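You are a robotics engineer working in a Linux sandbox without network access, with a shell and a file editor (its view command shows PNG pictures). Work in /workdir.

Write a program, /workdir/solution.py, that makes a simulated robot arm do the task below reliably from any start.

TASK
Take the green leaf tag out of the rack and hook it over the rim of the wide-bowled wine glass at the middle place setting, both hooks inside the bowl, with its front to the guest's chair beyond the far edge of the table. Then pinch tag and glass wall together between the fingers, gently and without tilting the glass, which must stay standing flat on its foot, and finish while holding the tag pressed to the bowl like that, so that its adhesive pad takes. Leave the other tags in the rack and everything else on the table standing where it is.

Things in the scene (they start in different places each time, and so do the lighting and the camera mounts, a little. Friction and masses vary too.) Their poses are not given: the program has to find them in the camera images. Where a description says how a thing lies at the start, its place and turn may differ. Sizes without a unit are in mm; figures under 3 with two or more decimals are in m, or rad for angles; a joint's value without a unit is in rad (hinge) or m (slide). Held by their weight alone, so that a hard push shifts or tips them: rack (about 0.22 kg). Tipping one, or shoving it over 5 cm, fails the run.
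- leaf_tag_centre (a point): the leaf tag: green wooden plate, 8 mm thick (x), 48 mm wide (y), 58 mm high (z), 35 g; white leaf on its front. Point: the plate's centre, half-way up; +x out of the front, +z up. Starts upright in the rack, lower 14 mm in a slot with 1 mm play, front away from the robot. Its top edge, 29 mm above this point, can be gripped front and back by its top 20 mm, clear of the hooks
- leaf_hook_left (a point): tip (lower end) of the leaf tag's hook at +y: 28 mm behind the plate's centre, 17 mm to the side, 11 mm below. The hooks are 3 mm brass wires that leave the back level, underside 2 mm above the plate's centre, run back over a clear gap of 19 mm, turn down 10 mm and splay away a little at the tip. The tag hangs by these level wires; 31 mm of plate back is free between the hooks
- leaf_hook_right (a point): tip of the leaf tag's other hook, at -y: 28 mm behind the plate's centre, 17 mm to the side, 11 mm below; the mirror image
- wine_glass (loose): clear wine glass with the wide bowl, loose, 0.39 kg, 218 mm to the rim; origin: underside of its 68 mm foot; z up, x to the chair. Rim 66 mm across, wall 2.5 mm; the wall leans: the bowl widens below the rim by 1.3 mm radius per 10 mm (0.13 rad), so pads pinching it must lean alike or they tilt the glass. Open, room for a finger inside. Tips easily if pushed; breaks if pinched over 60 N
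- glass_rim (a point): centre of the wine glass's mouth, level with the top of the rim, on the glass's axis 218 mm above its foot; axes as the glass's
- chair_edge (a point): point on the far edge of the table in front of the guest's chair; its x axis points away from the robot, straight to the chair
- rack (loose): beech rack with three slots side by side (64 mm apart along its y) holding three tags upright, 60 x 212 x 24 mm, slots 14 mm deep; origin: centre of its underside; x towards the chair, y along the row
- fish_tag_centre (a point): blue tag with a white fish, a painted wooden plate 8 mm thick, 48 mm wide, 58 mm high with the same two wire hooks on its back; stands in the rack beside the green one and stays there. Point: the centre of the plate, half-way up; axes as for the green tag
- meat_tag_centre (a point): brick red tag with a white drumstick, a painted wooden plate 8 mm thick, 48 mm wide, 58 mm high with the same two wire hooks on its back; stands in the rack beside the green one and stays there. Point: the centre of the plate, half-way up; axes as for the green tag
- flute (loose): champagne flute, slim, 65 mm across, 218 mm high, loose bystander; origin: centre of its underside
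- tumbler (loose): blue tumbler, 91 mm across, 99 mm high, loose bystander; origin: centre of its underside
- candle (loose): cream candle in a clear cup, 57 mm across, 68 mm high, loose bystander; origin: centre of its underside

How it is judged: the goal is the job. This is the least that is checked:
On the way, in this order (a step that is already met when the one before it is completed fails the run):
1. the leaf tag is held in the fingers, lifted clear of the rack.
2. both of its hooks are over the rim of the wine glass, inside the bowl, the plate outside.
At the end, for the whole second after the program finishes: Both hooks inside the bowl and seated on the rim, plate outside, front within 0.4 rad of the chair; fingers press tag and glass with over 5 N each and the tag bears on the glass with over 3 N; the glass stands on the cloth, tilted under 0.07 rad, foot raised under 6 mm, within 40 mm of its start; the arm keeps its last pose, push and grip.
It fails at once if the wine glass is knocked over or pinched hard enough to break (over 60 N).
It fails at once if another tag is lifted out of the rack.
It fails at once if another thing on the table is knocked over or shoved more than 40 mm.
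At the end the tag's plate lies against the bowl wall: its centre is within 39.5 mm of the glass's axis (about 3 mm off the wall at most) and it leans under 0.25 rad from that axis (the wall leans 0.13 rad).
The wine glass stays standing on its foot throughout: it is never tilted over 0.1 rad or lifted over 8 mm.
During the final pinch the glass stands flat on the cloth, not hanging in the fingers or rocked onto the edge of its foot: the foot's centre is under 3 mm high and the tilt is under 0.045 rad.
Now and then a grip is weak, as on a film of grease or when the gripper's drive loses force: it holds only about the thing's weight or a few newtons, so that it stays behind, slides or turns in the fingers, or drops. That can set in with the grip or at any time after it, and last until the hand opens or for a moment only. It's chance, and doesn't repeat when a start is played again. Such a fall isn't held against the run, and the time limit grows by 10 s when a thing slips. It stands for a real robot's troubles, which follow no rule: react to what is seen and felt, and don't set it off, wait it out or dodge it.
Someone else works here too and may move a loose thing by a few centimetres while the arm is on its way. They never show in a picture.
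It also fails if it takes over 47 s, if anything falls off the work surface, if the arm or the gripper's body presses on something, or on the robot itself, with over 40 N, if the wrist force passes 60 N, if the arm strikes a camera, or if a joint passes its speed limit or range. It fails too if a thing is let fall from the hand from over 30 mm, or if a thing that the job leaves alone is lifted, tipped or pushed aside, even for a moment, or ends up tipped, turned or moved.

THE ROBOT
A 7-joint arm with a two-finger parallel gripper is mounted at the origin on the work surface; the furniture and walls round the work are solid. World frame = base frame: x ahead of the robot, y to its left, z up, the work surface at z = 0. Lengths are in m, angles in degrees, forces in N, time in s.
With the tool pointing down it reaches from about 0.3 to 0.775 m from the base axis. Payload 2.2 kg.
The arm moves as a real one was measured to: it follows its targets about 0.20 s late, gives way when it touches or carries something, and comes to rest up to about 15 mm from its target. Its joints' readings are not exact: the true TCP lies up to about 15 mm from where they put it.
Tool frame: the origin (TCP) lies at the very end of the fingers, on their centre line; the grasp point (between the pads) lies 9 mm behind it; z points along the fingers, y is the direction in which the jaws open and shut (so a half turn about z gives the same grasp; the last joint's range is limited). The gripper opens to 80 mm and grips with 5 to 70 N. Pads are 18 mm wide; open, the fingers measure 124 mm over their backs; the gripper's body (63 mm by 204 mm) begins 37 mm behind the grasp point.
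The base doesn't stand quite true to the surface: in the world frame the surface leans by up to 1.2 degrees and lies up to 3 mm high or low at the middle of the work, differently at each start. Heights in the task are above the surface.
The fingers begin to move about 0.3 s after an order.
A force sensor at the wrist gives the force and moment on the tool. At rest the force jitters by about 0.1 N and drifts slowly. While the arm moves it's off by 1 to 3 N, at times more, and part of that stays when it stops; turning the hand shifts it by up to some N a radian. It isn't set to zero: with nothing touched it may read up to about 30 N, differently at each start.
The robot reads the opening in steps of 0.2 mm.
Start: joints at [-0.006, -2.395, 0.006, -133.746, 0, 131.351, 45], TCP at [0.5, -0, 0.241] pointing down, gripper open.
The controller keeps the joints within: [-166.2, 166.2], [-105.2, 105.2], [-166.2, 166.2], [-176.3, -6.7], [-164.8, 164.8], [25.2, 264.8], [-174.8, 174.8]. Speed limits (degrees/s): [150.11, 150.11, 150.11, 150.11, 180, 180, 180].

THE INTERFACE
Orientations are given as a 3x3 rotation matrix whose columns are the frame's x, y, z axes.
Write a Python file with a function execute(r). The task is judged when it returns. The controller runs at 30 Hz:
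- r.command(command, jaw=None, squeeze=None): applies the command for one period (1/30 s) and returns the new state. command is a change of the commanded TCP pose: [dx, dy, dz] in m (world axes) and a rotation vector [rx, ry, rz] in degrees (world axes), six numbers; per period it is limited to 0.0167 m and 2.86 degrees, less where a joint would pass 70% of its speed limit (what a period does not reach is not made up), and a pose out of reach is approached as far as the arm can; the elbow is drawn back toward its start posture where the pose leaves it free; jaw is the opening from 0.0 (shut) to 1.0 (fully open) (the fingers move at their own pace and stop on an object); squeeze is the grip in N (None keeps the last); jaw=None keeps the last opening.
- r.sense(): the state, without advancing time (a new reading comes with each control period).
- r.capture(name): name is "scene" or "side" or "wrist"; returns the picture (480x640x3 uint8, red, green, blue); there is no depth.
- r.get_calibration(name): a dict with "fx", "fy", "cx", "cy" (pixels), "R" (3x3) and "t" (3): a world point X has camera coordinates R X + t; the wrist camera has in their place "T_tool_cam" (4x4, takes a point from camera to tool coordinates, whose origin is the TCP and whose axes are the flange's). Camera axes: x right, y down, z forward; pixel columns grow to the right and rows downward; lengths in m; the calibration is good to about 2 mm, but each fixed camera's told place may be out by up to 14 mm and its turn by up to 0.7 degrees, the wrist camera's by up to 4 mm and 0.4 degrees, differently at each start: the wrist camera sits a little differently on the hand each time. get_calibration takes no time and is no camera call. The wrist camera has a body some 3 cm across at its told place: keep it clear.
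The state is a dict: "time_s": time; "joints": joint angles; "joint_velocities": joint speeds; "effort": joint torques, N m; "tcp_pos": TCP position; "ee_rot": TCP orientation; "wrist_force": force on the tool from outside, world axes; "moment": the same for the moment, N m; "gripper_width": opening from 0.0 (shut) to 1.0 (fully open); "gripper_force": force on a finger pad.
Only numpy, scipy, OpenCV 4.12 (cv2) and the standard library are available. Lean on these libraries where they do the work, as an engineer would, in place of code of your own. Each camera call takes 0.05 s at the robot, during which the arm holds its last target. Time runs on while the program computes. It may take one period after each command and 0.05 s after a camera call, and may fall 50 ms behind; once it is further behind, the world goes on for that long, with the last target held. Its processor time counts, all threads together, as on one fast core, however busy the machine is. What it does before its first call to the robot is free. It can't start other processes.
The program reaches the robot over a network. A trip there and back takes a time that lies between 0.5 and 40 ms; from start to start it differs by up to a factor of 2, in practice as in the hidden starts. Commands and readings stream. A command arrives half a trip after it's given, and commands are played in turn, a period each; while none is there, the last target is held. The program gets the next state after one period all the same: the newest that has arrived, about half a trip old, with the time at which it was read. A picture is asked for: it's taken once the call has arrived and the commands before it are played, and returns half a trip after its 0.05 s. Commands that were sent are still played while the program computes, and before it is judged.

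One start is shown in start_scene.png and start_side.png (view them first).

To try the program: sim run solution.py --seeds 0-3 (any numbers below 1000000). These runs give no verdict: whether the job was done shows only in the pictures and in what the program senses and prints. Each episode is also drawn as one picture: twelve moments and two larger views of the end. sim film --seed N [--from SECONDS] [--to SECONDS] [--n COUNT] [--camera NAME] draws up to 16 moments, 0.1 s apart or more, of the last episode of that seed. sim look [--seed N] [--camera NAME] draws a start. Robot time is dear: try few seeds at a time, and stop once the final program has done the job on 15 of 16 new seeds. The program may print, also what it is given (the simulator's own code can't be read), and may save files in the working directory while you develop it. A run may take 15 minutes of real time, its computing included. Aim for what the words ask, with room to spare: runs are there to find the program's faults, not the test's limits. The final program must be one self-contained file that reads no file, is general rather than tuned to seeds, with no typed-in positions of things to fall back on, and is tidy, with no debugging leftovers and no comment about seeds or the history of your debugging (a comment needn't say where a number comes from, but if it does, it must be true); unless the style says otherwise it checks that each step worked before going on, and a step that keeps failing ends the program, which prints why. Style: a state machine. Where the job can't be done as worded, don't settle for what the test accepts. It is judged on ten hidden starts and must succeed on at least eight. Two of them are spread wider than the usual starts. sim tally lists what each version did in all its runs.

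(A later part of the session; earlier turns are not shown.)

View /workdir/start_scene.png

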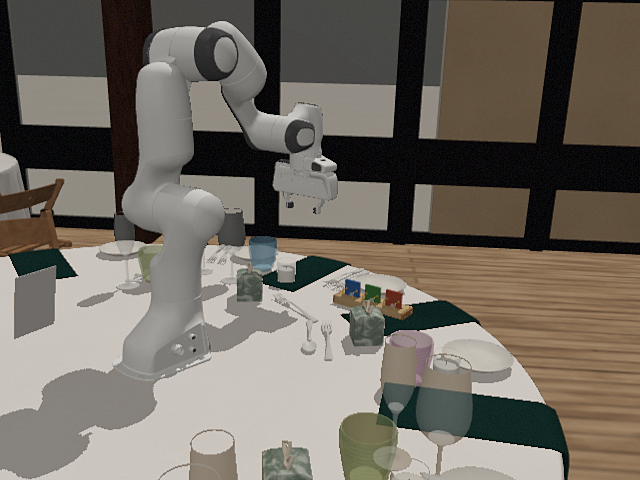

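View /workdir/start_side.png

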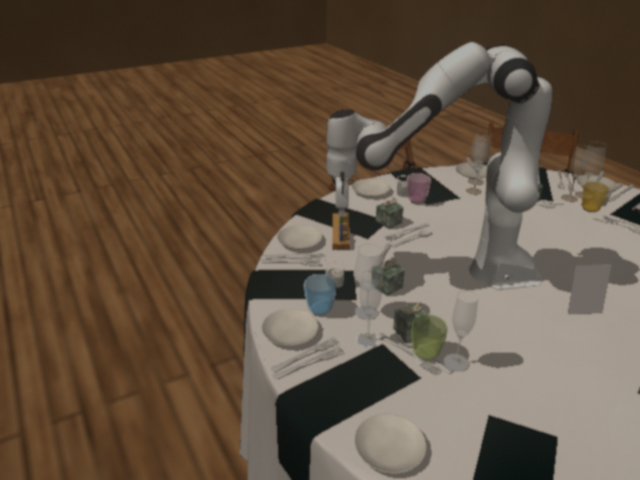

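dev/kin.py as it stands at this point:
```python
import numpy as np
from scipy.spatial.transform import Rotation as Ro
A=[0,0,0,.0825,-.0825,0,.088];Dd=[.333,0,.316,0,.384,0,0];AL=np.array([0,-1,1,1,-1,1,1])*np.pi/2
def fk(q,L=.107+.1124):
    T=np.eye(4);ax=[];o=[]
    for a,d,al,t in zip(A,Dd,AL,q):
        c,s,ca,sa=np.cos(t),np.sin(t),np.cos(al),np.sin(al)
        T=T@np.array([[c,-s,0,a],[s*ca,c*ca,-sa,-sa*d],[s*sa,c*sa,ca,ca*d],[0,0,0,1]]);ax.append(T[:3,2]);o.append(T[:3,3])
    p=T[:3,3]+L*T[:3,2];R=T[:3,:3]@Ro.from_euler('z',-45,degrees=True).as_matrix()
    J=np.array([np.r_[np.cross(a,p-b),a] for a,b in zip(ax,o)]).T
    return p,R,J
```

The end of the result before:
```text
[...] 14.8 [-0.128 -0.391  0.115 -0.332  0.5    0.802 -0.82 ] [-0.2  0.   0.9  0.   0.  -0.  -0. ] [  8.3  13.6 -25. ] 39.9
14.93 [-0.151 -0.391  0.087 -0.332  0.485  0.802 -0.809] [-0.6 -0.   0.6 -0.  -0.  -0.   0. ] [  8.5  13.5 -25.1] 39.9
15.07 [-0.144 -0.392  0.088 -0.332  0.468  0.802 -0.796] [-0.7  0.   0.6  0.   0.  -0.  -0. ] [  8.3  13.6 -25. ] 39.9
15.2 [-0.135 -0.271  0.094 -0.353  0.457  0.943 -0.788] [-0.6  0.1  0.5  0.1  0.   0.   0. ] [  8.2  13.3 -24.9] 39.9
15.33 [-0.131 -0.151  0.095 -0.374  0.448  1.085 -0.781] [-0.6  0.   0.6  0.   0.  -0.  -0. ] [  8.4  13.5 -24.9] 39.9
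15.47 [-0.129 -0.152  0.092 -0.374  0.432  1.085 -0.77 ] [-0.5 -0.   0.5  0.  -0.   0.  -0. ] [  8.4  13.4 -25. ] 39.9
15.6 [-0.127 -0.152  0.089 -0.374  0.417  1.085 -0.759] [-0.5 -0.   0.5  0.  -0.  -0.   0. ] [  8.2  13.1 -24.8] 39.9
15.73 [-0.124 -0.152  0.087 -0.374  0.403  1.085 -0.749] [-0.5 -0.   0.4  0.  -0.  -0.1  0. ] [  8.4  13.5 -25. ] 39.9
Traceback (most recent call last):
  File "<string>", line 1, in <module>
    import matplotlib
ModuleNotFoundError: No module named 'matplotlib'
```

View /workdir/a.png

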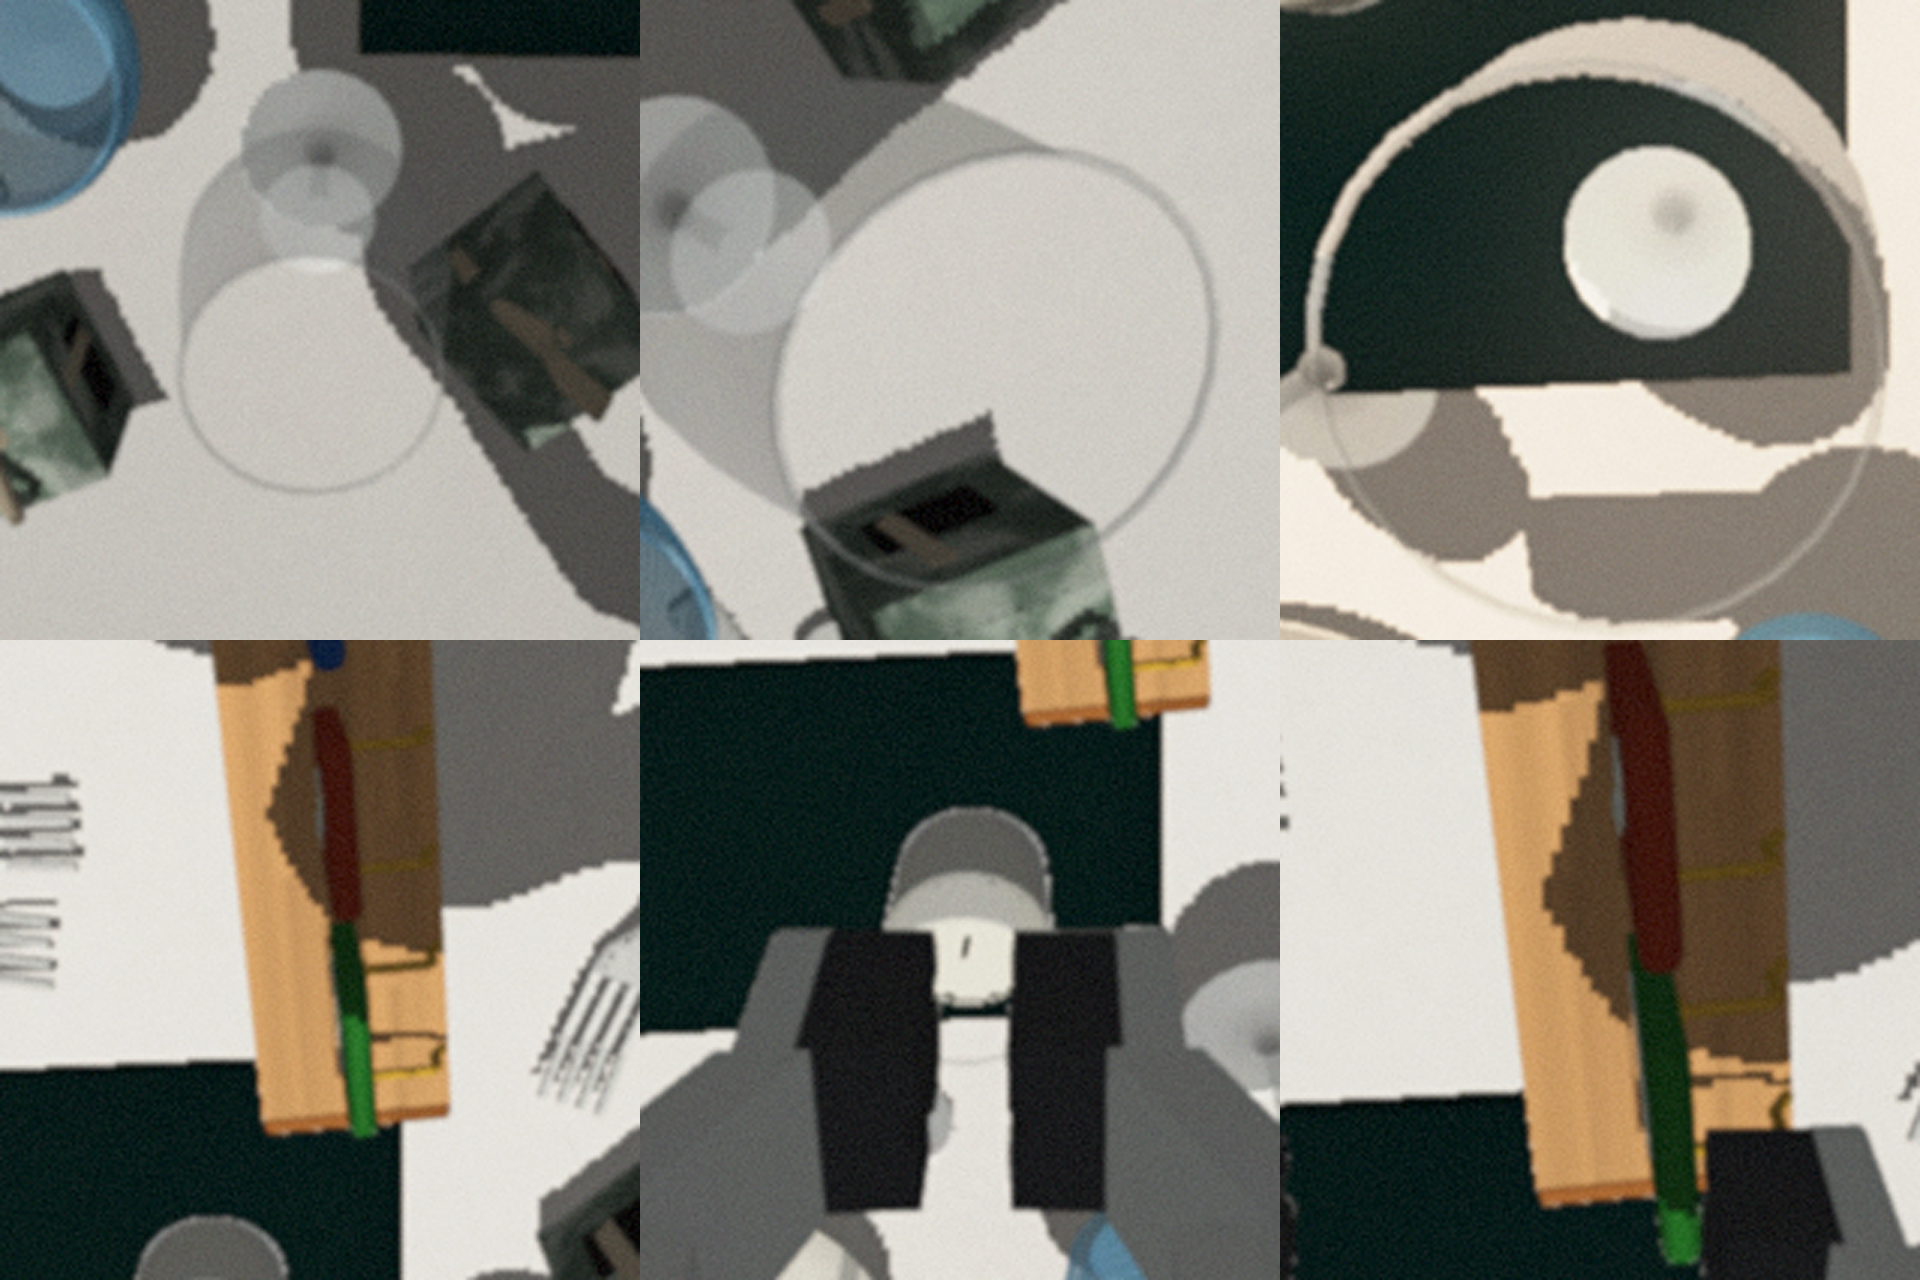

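```bash
cd /workdir; rm pics/look*; for s in $(seq 4 27); do sim look --seed $s --camera wrist; done > looks.txt; python3 -c "
import cv2,numpy as np
f=[l.split()[-1] for l in open('looks.txt')]
im=[cv2.resize(cv2.imread(x),(320,240),interpolation=cv2.INTER_AREA) for x in f]
cv2.imwrite('a.png',np.vstack([np.hstack(im[i*6:i*6+6]) for i in range(4)]))
import pickle
c0,s0,_=pickle.load(open('data/ex_0.pkl','rb'))
T=np.linalg.inv(c0['wrist']['T_tool_cam']);c=c0['wrist']
out=[]
for k in (2,5,6):
  I=cv2.resize(((s0[k]['wrist'][320:480,80:560,::-1]/255.)**.55*255).astype('uint8'),None,fx=4,fy=4,interpolation=cv2.INTER_CUBIC);w=s0[k]['s']['gripper_width']*.04
  for sg in(-1,1):
    P=np.array([[.009,sg*w,0,1],[-.009,sg*w,0,1],[-.009,sg*w,-.018,1],[.009,sg*w,-.018,1]])@T.T
    uv=P[:,:2]/P[:,2:3]*c['fx']+[c['cx']-80+.375,c['cy']-320+.375]
    cv2.polylines(I,[(uv*4).astype('int32')],True,(0,0,255))
  out.append(I)
cv2.imwrite('b.png',np.vstack(out))
"; sim tally
```

View /workdir/a.png

View /workdir/b.png

```text
version 1, dev/explore.py: 2 runs, on seeds 0-1; peak wrist force 1 N, highest fall 0 mm, largest shift of a thing to be left alone 0 mm
The program as it stands hasn't run.
```

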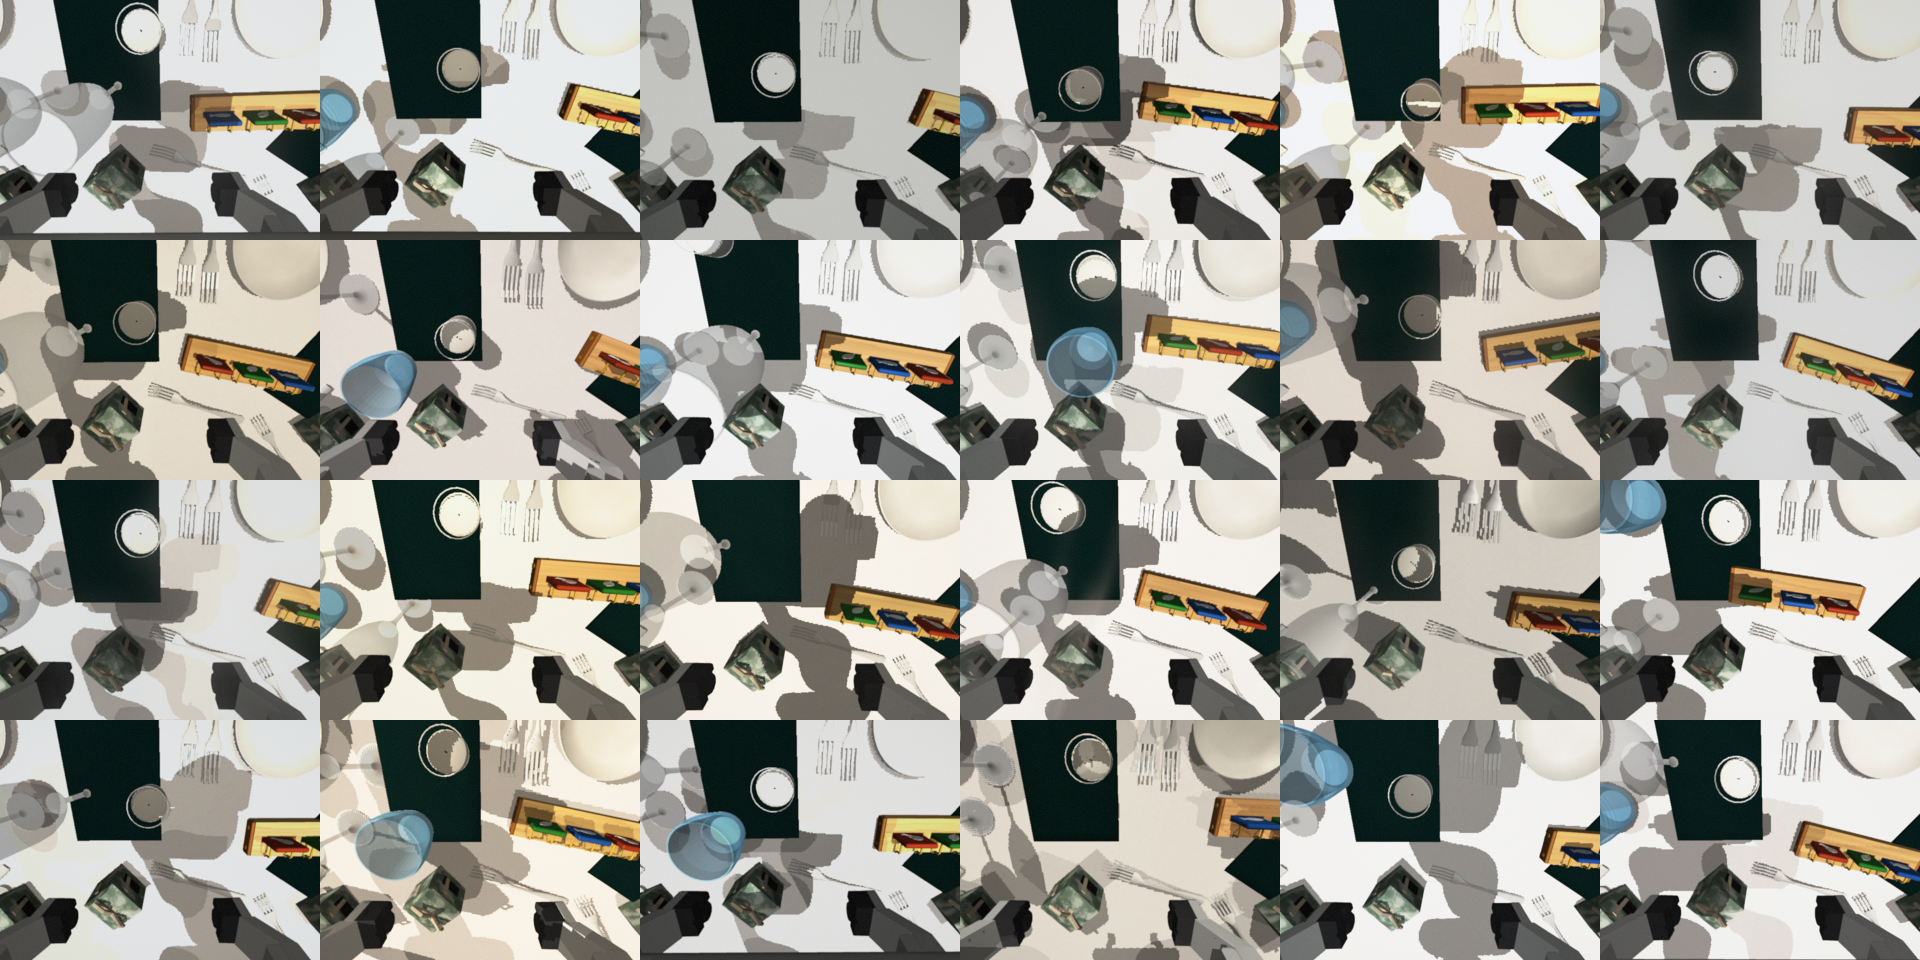

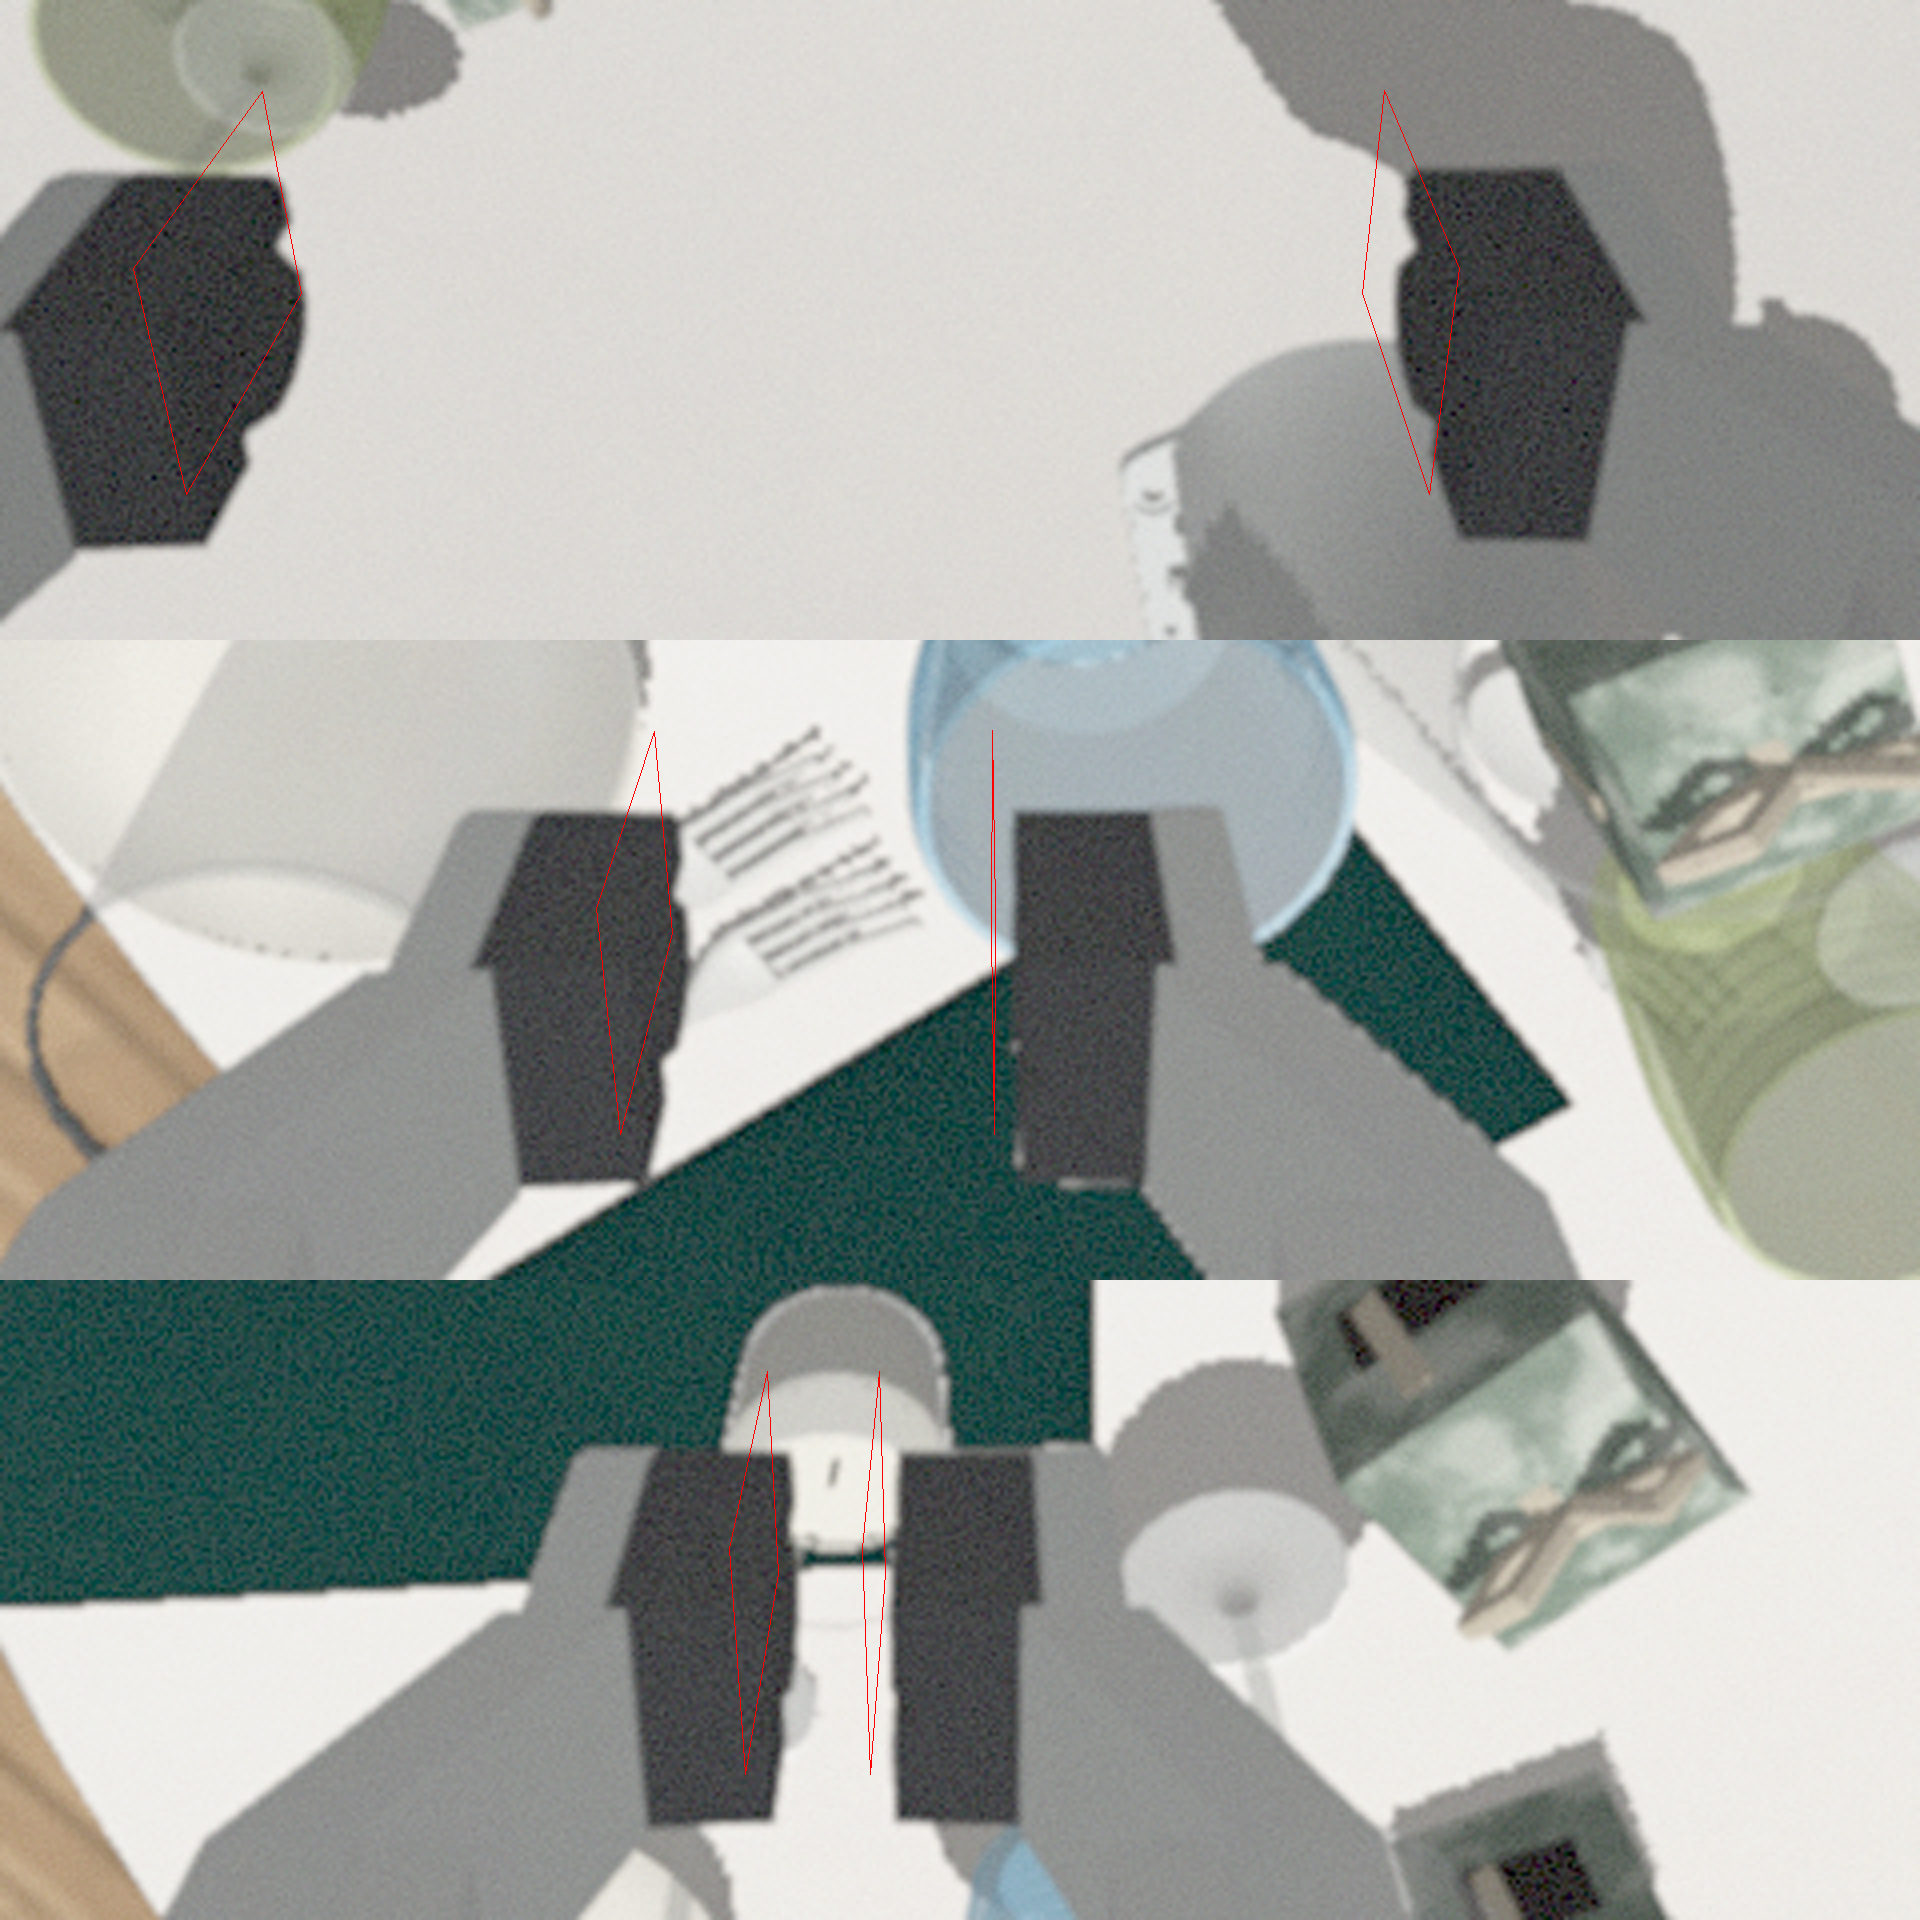

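```bash
cd /workdir; cat > dev/pads.py <<'E'
import cv2,numpy as np,pickle
from scipy.optimize import least_squares
from scipy.spatial.transform import Rotation as Ro
from scipy.ndimage import map_coordinates
np.set_printoptions(precision=2,suppress=True,linewidth=200)
c0,s0,_=pickle.load(open('data/ex_0.pkl','rb'));c1,s1,_=pickle.load(open('data/ex_1.pkl','rb'))
c=c0['wrist'];T=c['T_tool_cam']
ims=[(k,s[i]['wrist'],s[i]['s']['gripper_width']*40) for k,s in enumerate((s0,s1)) for i in (0,2,5,6,7)]
ims+=[(k+2,cv2.imread(l.split()[-1])[:,:,::-1],40.) for k,l in enumerate(open('looks.txt'))]
def proj(P,d):
    R=Ro.from_rotvec(np.radians(d[3:6])).as_matrix()@T[:3,:3]
    X=(P-T[:3,3]*1e3-d[:3])@R
    return X[:,:2]/X[:,2:]*c['fx']+[c['cx'],c['cy']]
def verts(g,w,sg):
    hx,yB,yC,yC2,yD,zb,yE=g
    V=np.array([[hx,1,0],[hx,yB,0],[hx,yC,zb],[hx,yC2,zb],[-hx,yD,zb],[-hx,yE,zb]])
    V[:,1]=sg*(V[:,1]+w);return V
ED=[(0,1),(1,2),(3,4),(4,5)]
def pts(g,w,d):
    P=[];N=[]
    for sg in(-1,1):
        uv=proj(verts(g,w,sg),d)
        for a,b in ED:
            t=np.linspace(.2,.8,7)[:,None];e=uv[b]-uv[a];n=np.array([e[1],-e[0]])/np.linalg.norm(e)*sg
            P.append(uv[a]+t*e);N.append(np.tile(n,(7,1)))
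    return np.vstack(P),np.vstack(N)
g=np.array([8.7,10.5,11,10,10,-17.5,1]);D=np.zeros((26,6))
gr=[cv2.GaussianBlur(im.astype('f4').mean(2),(0,0),.7) for _,im,_ in ims]
for (k,im,w),G in zip(ims,gr):
    if w<39: continue
    P,N=pts(g,w,np.zeros(6));best=None
    L=np.log(G+15)
    sh=np.array([(a,b) for a in range(-24,25,1) for b in range(-24,25,1)])
    f=lambda Q:map_coordinates(L,[Q[...,1],Q[...,0]],order=1,mode='nearest')
    sc=(np.minimum(f(P+sh[:,None]+4*N)-f(P+sh[:,None]-4*N),.6)).sum(1);s=sh[sc.argmax()]
    D[k,:3]=-T[:3,:2]@s*105/c['fx']
for it,reach in enumerate((8,5,3,3)):
    M=[]
    for (k,im,w),G in zip(ims,gr):
        P,N=pts(g,w,D[k]);s=np.arange(-reach,reach+.01,.25);Q=P[:,None]+s[:,None]*N[:,None]
        pr=np.gradient(map_coordinates(G,[Q[...,1],Q[...,0]],order=3,mode='nearest'),axis=1)
        M.append((P+s[pr.argmax(1)][:,None]*N,pr.max(1)>1.2))
    def res(x):
        g=x[:7];D=x[7:].reshape(-1,6);o=[]
        for (k,im,w),(m,ok) in zip(ims,M):
            P,N=pts(g,w,D[k]);o.append(((P-m)*N).sum(1)*ok/.3)
        return np.r_[np.concatenate(o),(D/[2,2,2,.2,.2,.2]).ravel(),g[6]-1]
    from scipy.sparse import lil_matrix
    S=lil_matrix((len(ims)*56+26*6+1,7+26*6));S[:,:7]=1
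    for i,(k,_,_) in enumerate(ims): S[i*56:i*56+56,7+6*k:13+6*k]=1
    for j in range(26*6): S[len(ims)*56+j,7+j]=1
    r=least_squares(res,np.r_[g,D.ravel()],loss='soft_l1',jac_sparsity=S,max_nfev=60);g=r.x[:7];D=r.x[7:].reshape(-1,6)
    print(g,np.median(abs(r.fun))*.3)
print(D,D.mean(0),D.std(0))
print((r.fun[:len(ims)*56].reshape(-1,8,7).mean(2)*.3)[:14])
E
python3 dev/pads.py
cat > dev/armfit.py <<'E'
import sys;sys.path.insert(0,'dev')
from kin import *
import pickle
from scipy.optimize import least_squares
np.set_printoptions(precision=2,suppress=True,linewidth=200)
cal,sh,log=pickle.load(open('data/ex_0.pkl','rb'))
t=np.array([l[2]['time_s'] for l in log]);Q=np.radians([l[2]['joints'] for l in log]);V=np.radians([l[2]['joint_velocities'] for l in log])
Js=np.array([fk(q)[2] for q in Q]);Jf=np.array([fk(q,.107)[2] for q in Q])
Aa=np.gradient(V,t,axis=0)
q0=np.radians([-0.006, -2.395, 0.006, -133.746, 0, 131.351, 45])
def cmdq(k):
    q=q0.copy();o=[]
    for P,R,s in log:
        for it in range(2):
            p,Rr,J=fk(q,.2196);Ji=np.linalg.pinv(J)
            q=q+Ji@np.r_[P-p,Ro.from_matrix(R@Rr.T).as_rotvec()]+(k*(np.eye(7)-Ji@J)@(q0-q) if it==0 else 0)
        o.append(q)
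    return np.array(o)
Kq=np.diag([40,30,50,25,35,25,10.]);Dq=np.diag([4,6,5,5,3,2,1.])
for k in (0,.02,.05,.1,.2):
  QD=cmdq(k)
  for dl in (.03,.06,.09,.12):
    E=np.array([np.interp(t-dl,t,QD[:,j]) for j in range(7)]).T-Q
    def res(x):
        K=Kq+np.einsum('nij,i,nik->njk',Jf,np.repeat(x[:2],3),Jf);D=Dq*x[4]+np.einsum('nij,i,nik->njk',Jf,np.repeat(x[2:4],3),Jf)
        r=np.einsum('njk,nk->nj',K,E)-np.einsum('njk,nk->nj',D,V)-x[5:12]*np.sign(V)-x[12:19]-x[19:26]*Aa
        return r[abs(V)>.02]
    r=least_squares(res,np.r_[400,15,37,2,1,np.ones(7),np.zeros(14)],loss='soft_l1',f_scale=.1)
    print(k,dl,np.sqrt((r.fun**2).mean()).round(3),r.x)
E
python3 dev/armfit.py
```

```text
[  8.35   9.02   9.02   7.64   7.65 -14.77   1.  ] 0.17609046822819563
[  8.41   8.97   9.02   7.65   7.66 -14.68   1.  ] 0.1558267989878246
[  8.4    8.97   9.02   7.65   7.66 -14.68   1.  ] 0.19620965151608963
[  8.41   8.97   9.02   7.65   7.66 -14.67   1.  ] 0.21604614916426004
[[ 1.73 -2.18  5.92 -0.31  0.   -0.  ]
 [ 1.05  2.16  5.19 -0.12  0.1  -0.02]
 [-4.18 -0.46  5.48  0.97  0.07  0.78]
 [-6.05 -1.63  6.66  1.12  0.05  0.36]
 [-0.51 -2.38  7.31 -0.36  0.09 -0.2 ]
 [-0.36  0.2   5.25 -0.28  0.1  -0.17]
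 [ 0.66  0.07  5.27 -0.16  0.06 -0.63]
 [-0.12 -2.34  5.71 -0.11 -0.05 -0.25]
 [-1.44  1.96  7.16  1.04  0.02  0.84]
 [ 2.79 -1.06  3.3   0.2   0.11 -0.18]
 [-1.69 -1.25  6.92 -0.39 -0.01 -0.4 ]
 [-0.04 -2.87  6.29 -0.1  -0.02 -0.4 ]
 [ 1.34 -1.88  5.42 -0.21  0.04 -0.16]
 [-1.4   2.31  6.81 -0.29  0.12 -0.32]
 [ 1.42  0.17  6.73  0.01  0.09 -0.23]
 [-2.58 -0.7   6.83 -0.18 -0.03 -0.66]
 [ 1.8  -1.2   7.45  0.02 -0.   -0.29]
 [ 1.09  0.65  4.66 -0.21 -0.06 -0.56]
 [-0.68 -1.3   6.   -0.32  0.05 -0.2 ]
 [-1.34 -0.5   5.45 -0.01 -0.06 -0.19]
 [-2.07  0.28  7.56  1.42  0.01  1.06]
 [ 0.24 -1.56  7.62 -0.17  0.09 -0.54]
 [-2.92  1.69  2.91 -0.42 -0.01 -0.21]
 [ 1.33  1.16  4.85 -0.43  0.17 -0.17]
 [ 2.5  -0.52  5.71 -0.21  0.09 -0.44]
 [-3.5  -1.93  7.09  1.37  0.05  0.73]] [-0.5  -0.5   5.98  0.07  0.04 -0.09] [2.13 1.46 1.2  0.57 0.06 0.46]
[[-0.25  0.07  0.06 -0.21  0.17  0.   -0.   -0.02]
 [-0.22  0.    0.02 -0.24 -0.33 -0.03  0.1   0.01]
 [-0.43  0.22  0.03  0.01 -0.04  0.18  0.03  1.12]
 [-0.14  0.15  0.04 -0.13  0.96  0.1   0.03 -0.17]
 [ 0.64 -0.21 -0.33  0.65  0.03 -0.04 -0.29 -0.13]
 [-0.18  0.14  0.06 -0.25  0.15 -0.01 -0.02  0.25]
 [-0.26  0.03  0.13 -0.32  0.   -0.08  0.05  0.03]
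 [-0.07  0.08  0.14 -0.07  0.07  0.24  0.12  0.  ]
 [ 0.18  0.01 -0.18 -0.57 -0.04 -0.01 -0.02 -0.11]
 [-0.97 -0.18 -0.15  0.43  0.4  -0.01 -0.23  0.07]
 [ 1.44  0.02 -0.11  1.74  0.33 -0.14  0.    0.11]
 [ 1.38 -0.05 -0.17  1.87  0.17 -0.19  0.    0.14]
 [-0.22  0.09 -0.03 -0.17  0.05 -0.07  0.11  0.  ]
 [-0.01 -0.11  0.07 -0.09  0.08 -0.05  0.05  0.05]]
0 0.03 2.175 [92.74 -2.8   3.51 -0.44  1.66  0.15  0.33 -2.3   0.62  0.22  0.72  0.17 -6.64 -0.33  8.51  0.26  0.57 -0.13 -0.02  6.27  1.37  0.36  0.69  0.1   0.32  0.1 ]
0 0.06 2.163 [138.8   -5.5    8.7   -0.9    1.51   0.22   0.38  -2.45   0.72   0.14   0.57   0.09  -6.64  -0.44   8.6    0.33   0.54  -0.1   -0.01   6.09   1.31   0.31   0.63   0.1    0.22   0.05]
0 0.09 2.157 [180.87  -7.55  10.87  -1.08   1.32   0.31   0.47  -2.59   0.81   0.07   0.44   0.03  -6.63  -0.56   8.7    0.39   0.51  -0.07  -0.01   5.77   1.17   0.12   0.47   0.07   0.13   0.02]
0 0.12 2.144 [227.6  -10.1   11.84  -1.19   1.13   0.41   0.53  -2.73   0.9   -0.01   0.32  -0.04  -6.61  -0.65   8.79   0.48   0.48  -0.06  -0.     5.36   0.98  -0.11   0.28   0.05   0.07   0.  ]
0.02 0.03 2.238 [59.11  7.15  3.76  1.32  1.77 -1.42  0.15 -3.06  0.22  0.46  0.85  0.33 -3.5  -0.23  3.99  0.33  0.4  -0.07 -0.03  5.6   1.22  0.41  0.62 -0.09  0.29  0.18]
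0.02 0.06 2.228 [105.55   9.69   8.31   1.48   1.54  -1.38   0.25  -3.09   0.32   0.5    0.8    0.36  -3.57  -0.3    4.03   0.41   0.4   -0.02  -0.04   5.47   1.3    0.42   0.65  -0.17   0.16   0.11]
0.02 0.09 2.218 [160.75   8.96  12.26   1.06   1.29  -1.31   0.37  -3.16   0.47   0.46   0.71   0.33  -3.66  -0.42   4.08   0.48   0.39   0.01  -0.04   5.2    1.24   0.41   0.57  -0.2    0.06   0.04]
0.02 0.12 2.204 [218.19   6.35  13.94   0.48   1.04  -1.21   0.52  -3.28   0.63   0.39   0.6    0.27  -3.72  -0.6    4.13   0.57   0.36   0.02  -0.02   4.84   1.03   0.35   0.38  -0.21   0.    -0.01]
0.05 0.03 2.56 [57.53  4.71 -1.72  0.97  1.67 -1.31  0.3  -2.37  0.43  0.51  0.83  0.3  -2.62 -0.25  3.52  0.24  0.41 -0.1  -0.03  5.82  1.24  0.86  0.57 -0.05  0.3   0.16]
0.05 0.06 2.549 [85.79  4.59  1.09  0.75  1.47 -1.24  0.38 -2.42  0.51  0.48  0.73  0.28 -2.76 -0.32  3.55  0.28  0.4  -0.06 -0.03  5.7   1.16  0.79  0.5  -0.12  0.19  0.09]
0.05 0.09 2.52 [125.67   3.85   4.73   0.44   1.27  -1.15   0.45  -2.47   0.59   0.44   0.63   0.24  -2.89  -0.42   3.58   0.35   0.38  -0.03  -0.03   5.32   1.04   0.59   0.4   -0.17   0.1    0.03]
0.05 0.12 2.479 [172.99   2.49   7.51   0.11   1.06  -1.03   0.52  -2.61   0.67   0.37   0.53   0.2   -2.99  -0.53   3.53   0.44   0.36  -0.01  -0.02   4.81   0.87   0.4    0.27  -0.21   0.03  -0.01]
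0.1 0.03 2.661 [53.03  3.26 -4.02  0.73  1.65 -1.51  0.36 -2.5   0.49  0.49  0.81  0.29 -1.8  -0.25  3.03  0.21  0.43 -0.11 -0.03  5.37  1.18  1.3   0.55 -0.03  0.31  0.14]
0.1 0.06 2.636 [79.38  3.47 -0.6   0.58  1.47 -1.41  0.41 -2.47  0.54  0.46  0.72  0.26 -1.98 -0.32  3.08  0.25  0.42 -0.07 -0.03  5.26  1.1   1.11  0.47 -0.1   0.2   0.08]
0.1 0.09 2.606 [126.79   3.11   4.75   0.34   1.27  -1.28   0.46  -2.44   0.6    0.41   0.62   0.23  -2.13  -0.42   3.16   0.35   0.4   -0.04  -0.02   5.11   1.04   0.87   0.4   -0.14   0.1    0.03]
0.1 0.12 2.564 [204.6    2.35  11.16   0.09   1.07  -1.1    0.53  -2.52   0.69   0.34   0.52   0.2   -2.27  -0.58   3.17   0.51   0.37  -0.    -0.01   4.88   0.97   0.73   0.33  -0.14   0.02  -0.01]
0.2 0.03 2.716 [50.75  2.93 -4.44  0.65  1.65 -1.91  0.36 -2.69  0.49  0.46  0.81  0.29 -1.09 -0.24  2.65  0.2   0.44 -0.11 -0.03  5.17  1.16  1.6   0.54 -0.02  0.32  0.14]
0.2 0.06 2.674 [75.76  2.99 -1.17  0.49  1.47 -1.76  0.41 -2.71  0.54  0.43  0.71  0.26 -1.26 -0.31  2.69  0.24  0.43 -0.08 -0.03  5.02  1.07  1.45  0.45 -0.09  0.21  0.08]
0.2 0.09 2.629 [119.75   2.38   3.83   0.24   1.27  -1.59   0.45  -2.67   0.6    0.38   0.61   0.22  -1.44  -0.4    2.78   0.33   0.41  -0.04  -0.02   4.83   1.     1.21   0.38  -0.12   0.11   0.03]
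0.2 0.12 2.581 [200.61   1.6   10.84   0.01   1.07  -1.38   0.52  -2.63   0.69   0.3    0.51   0.19  -1.59  -0.57   2.91   0.5    0.38  -0.01  -0.01   4.59   0.95   0.97   0.32  -0.12   0.03  -0.01]
```

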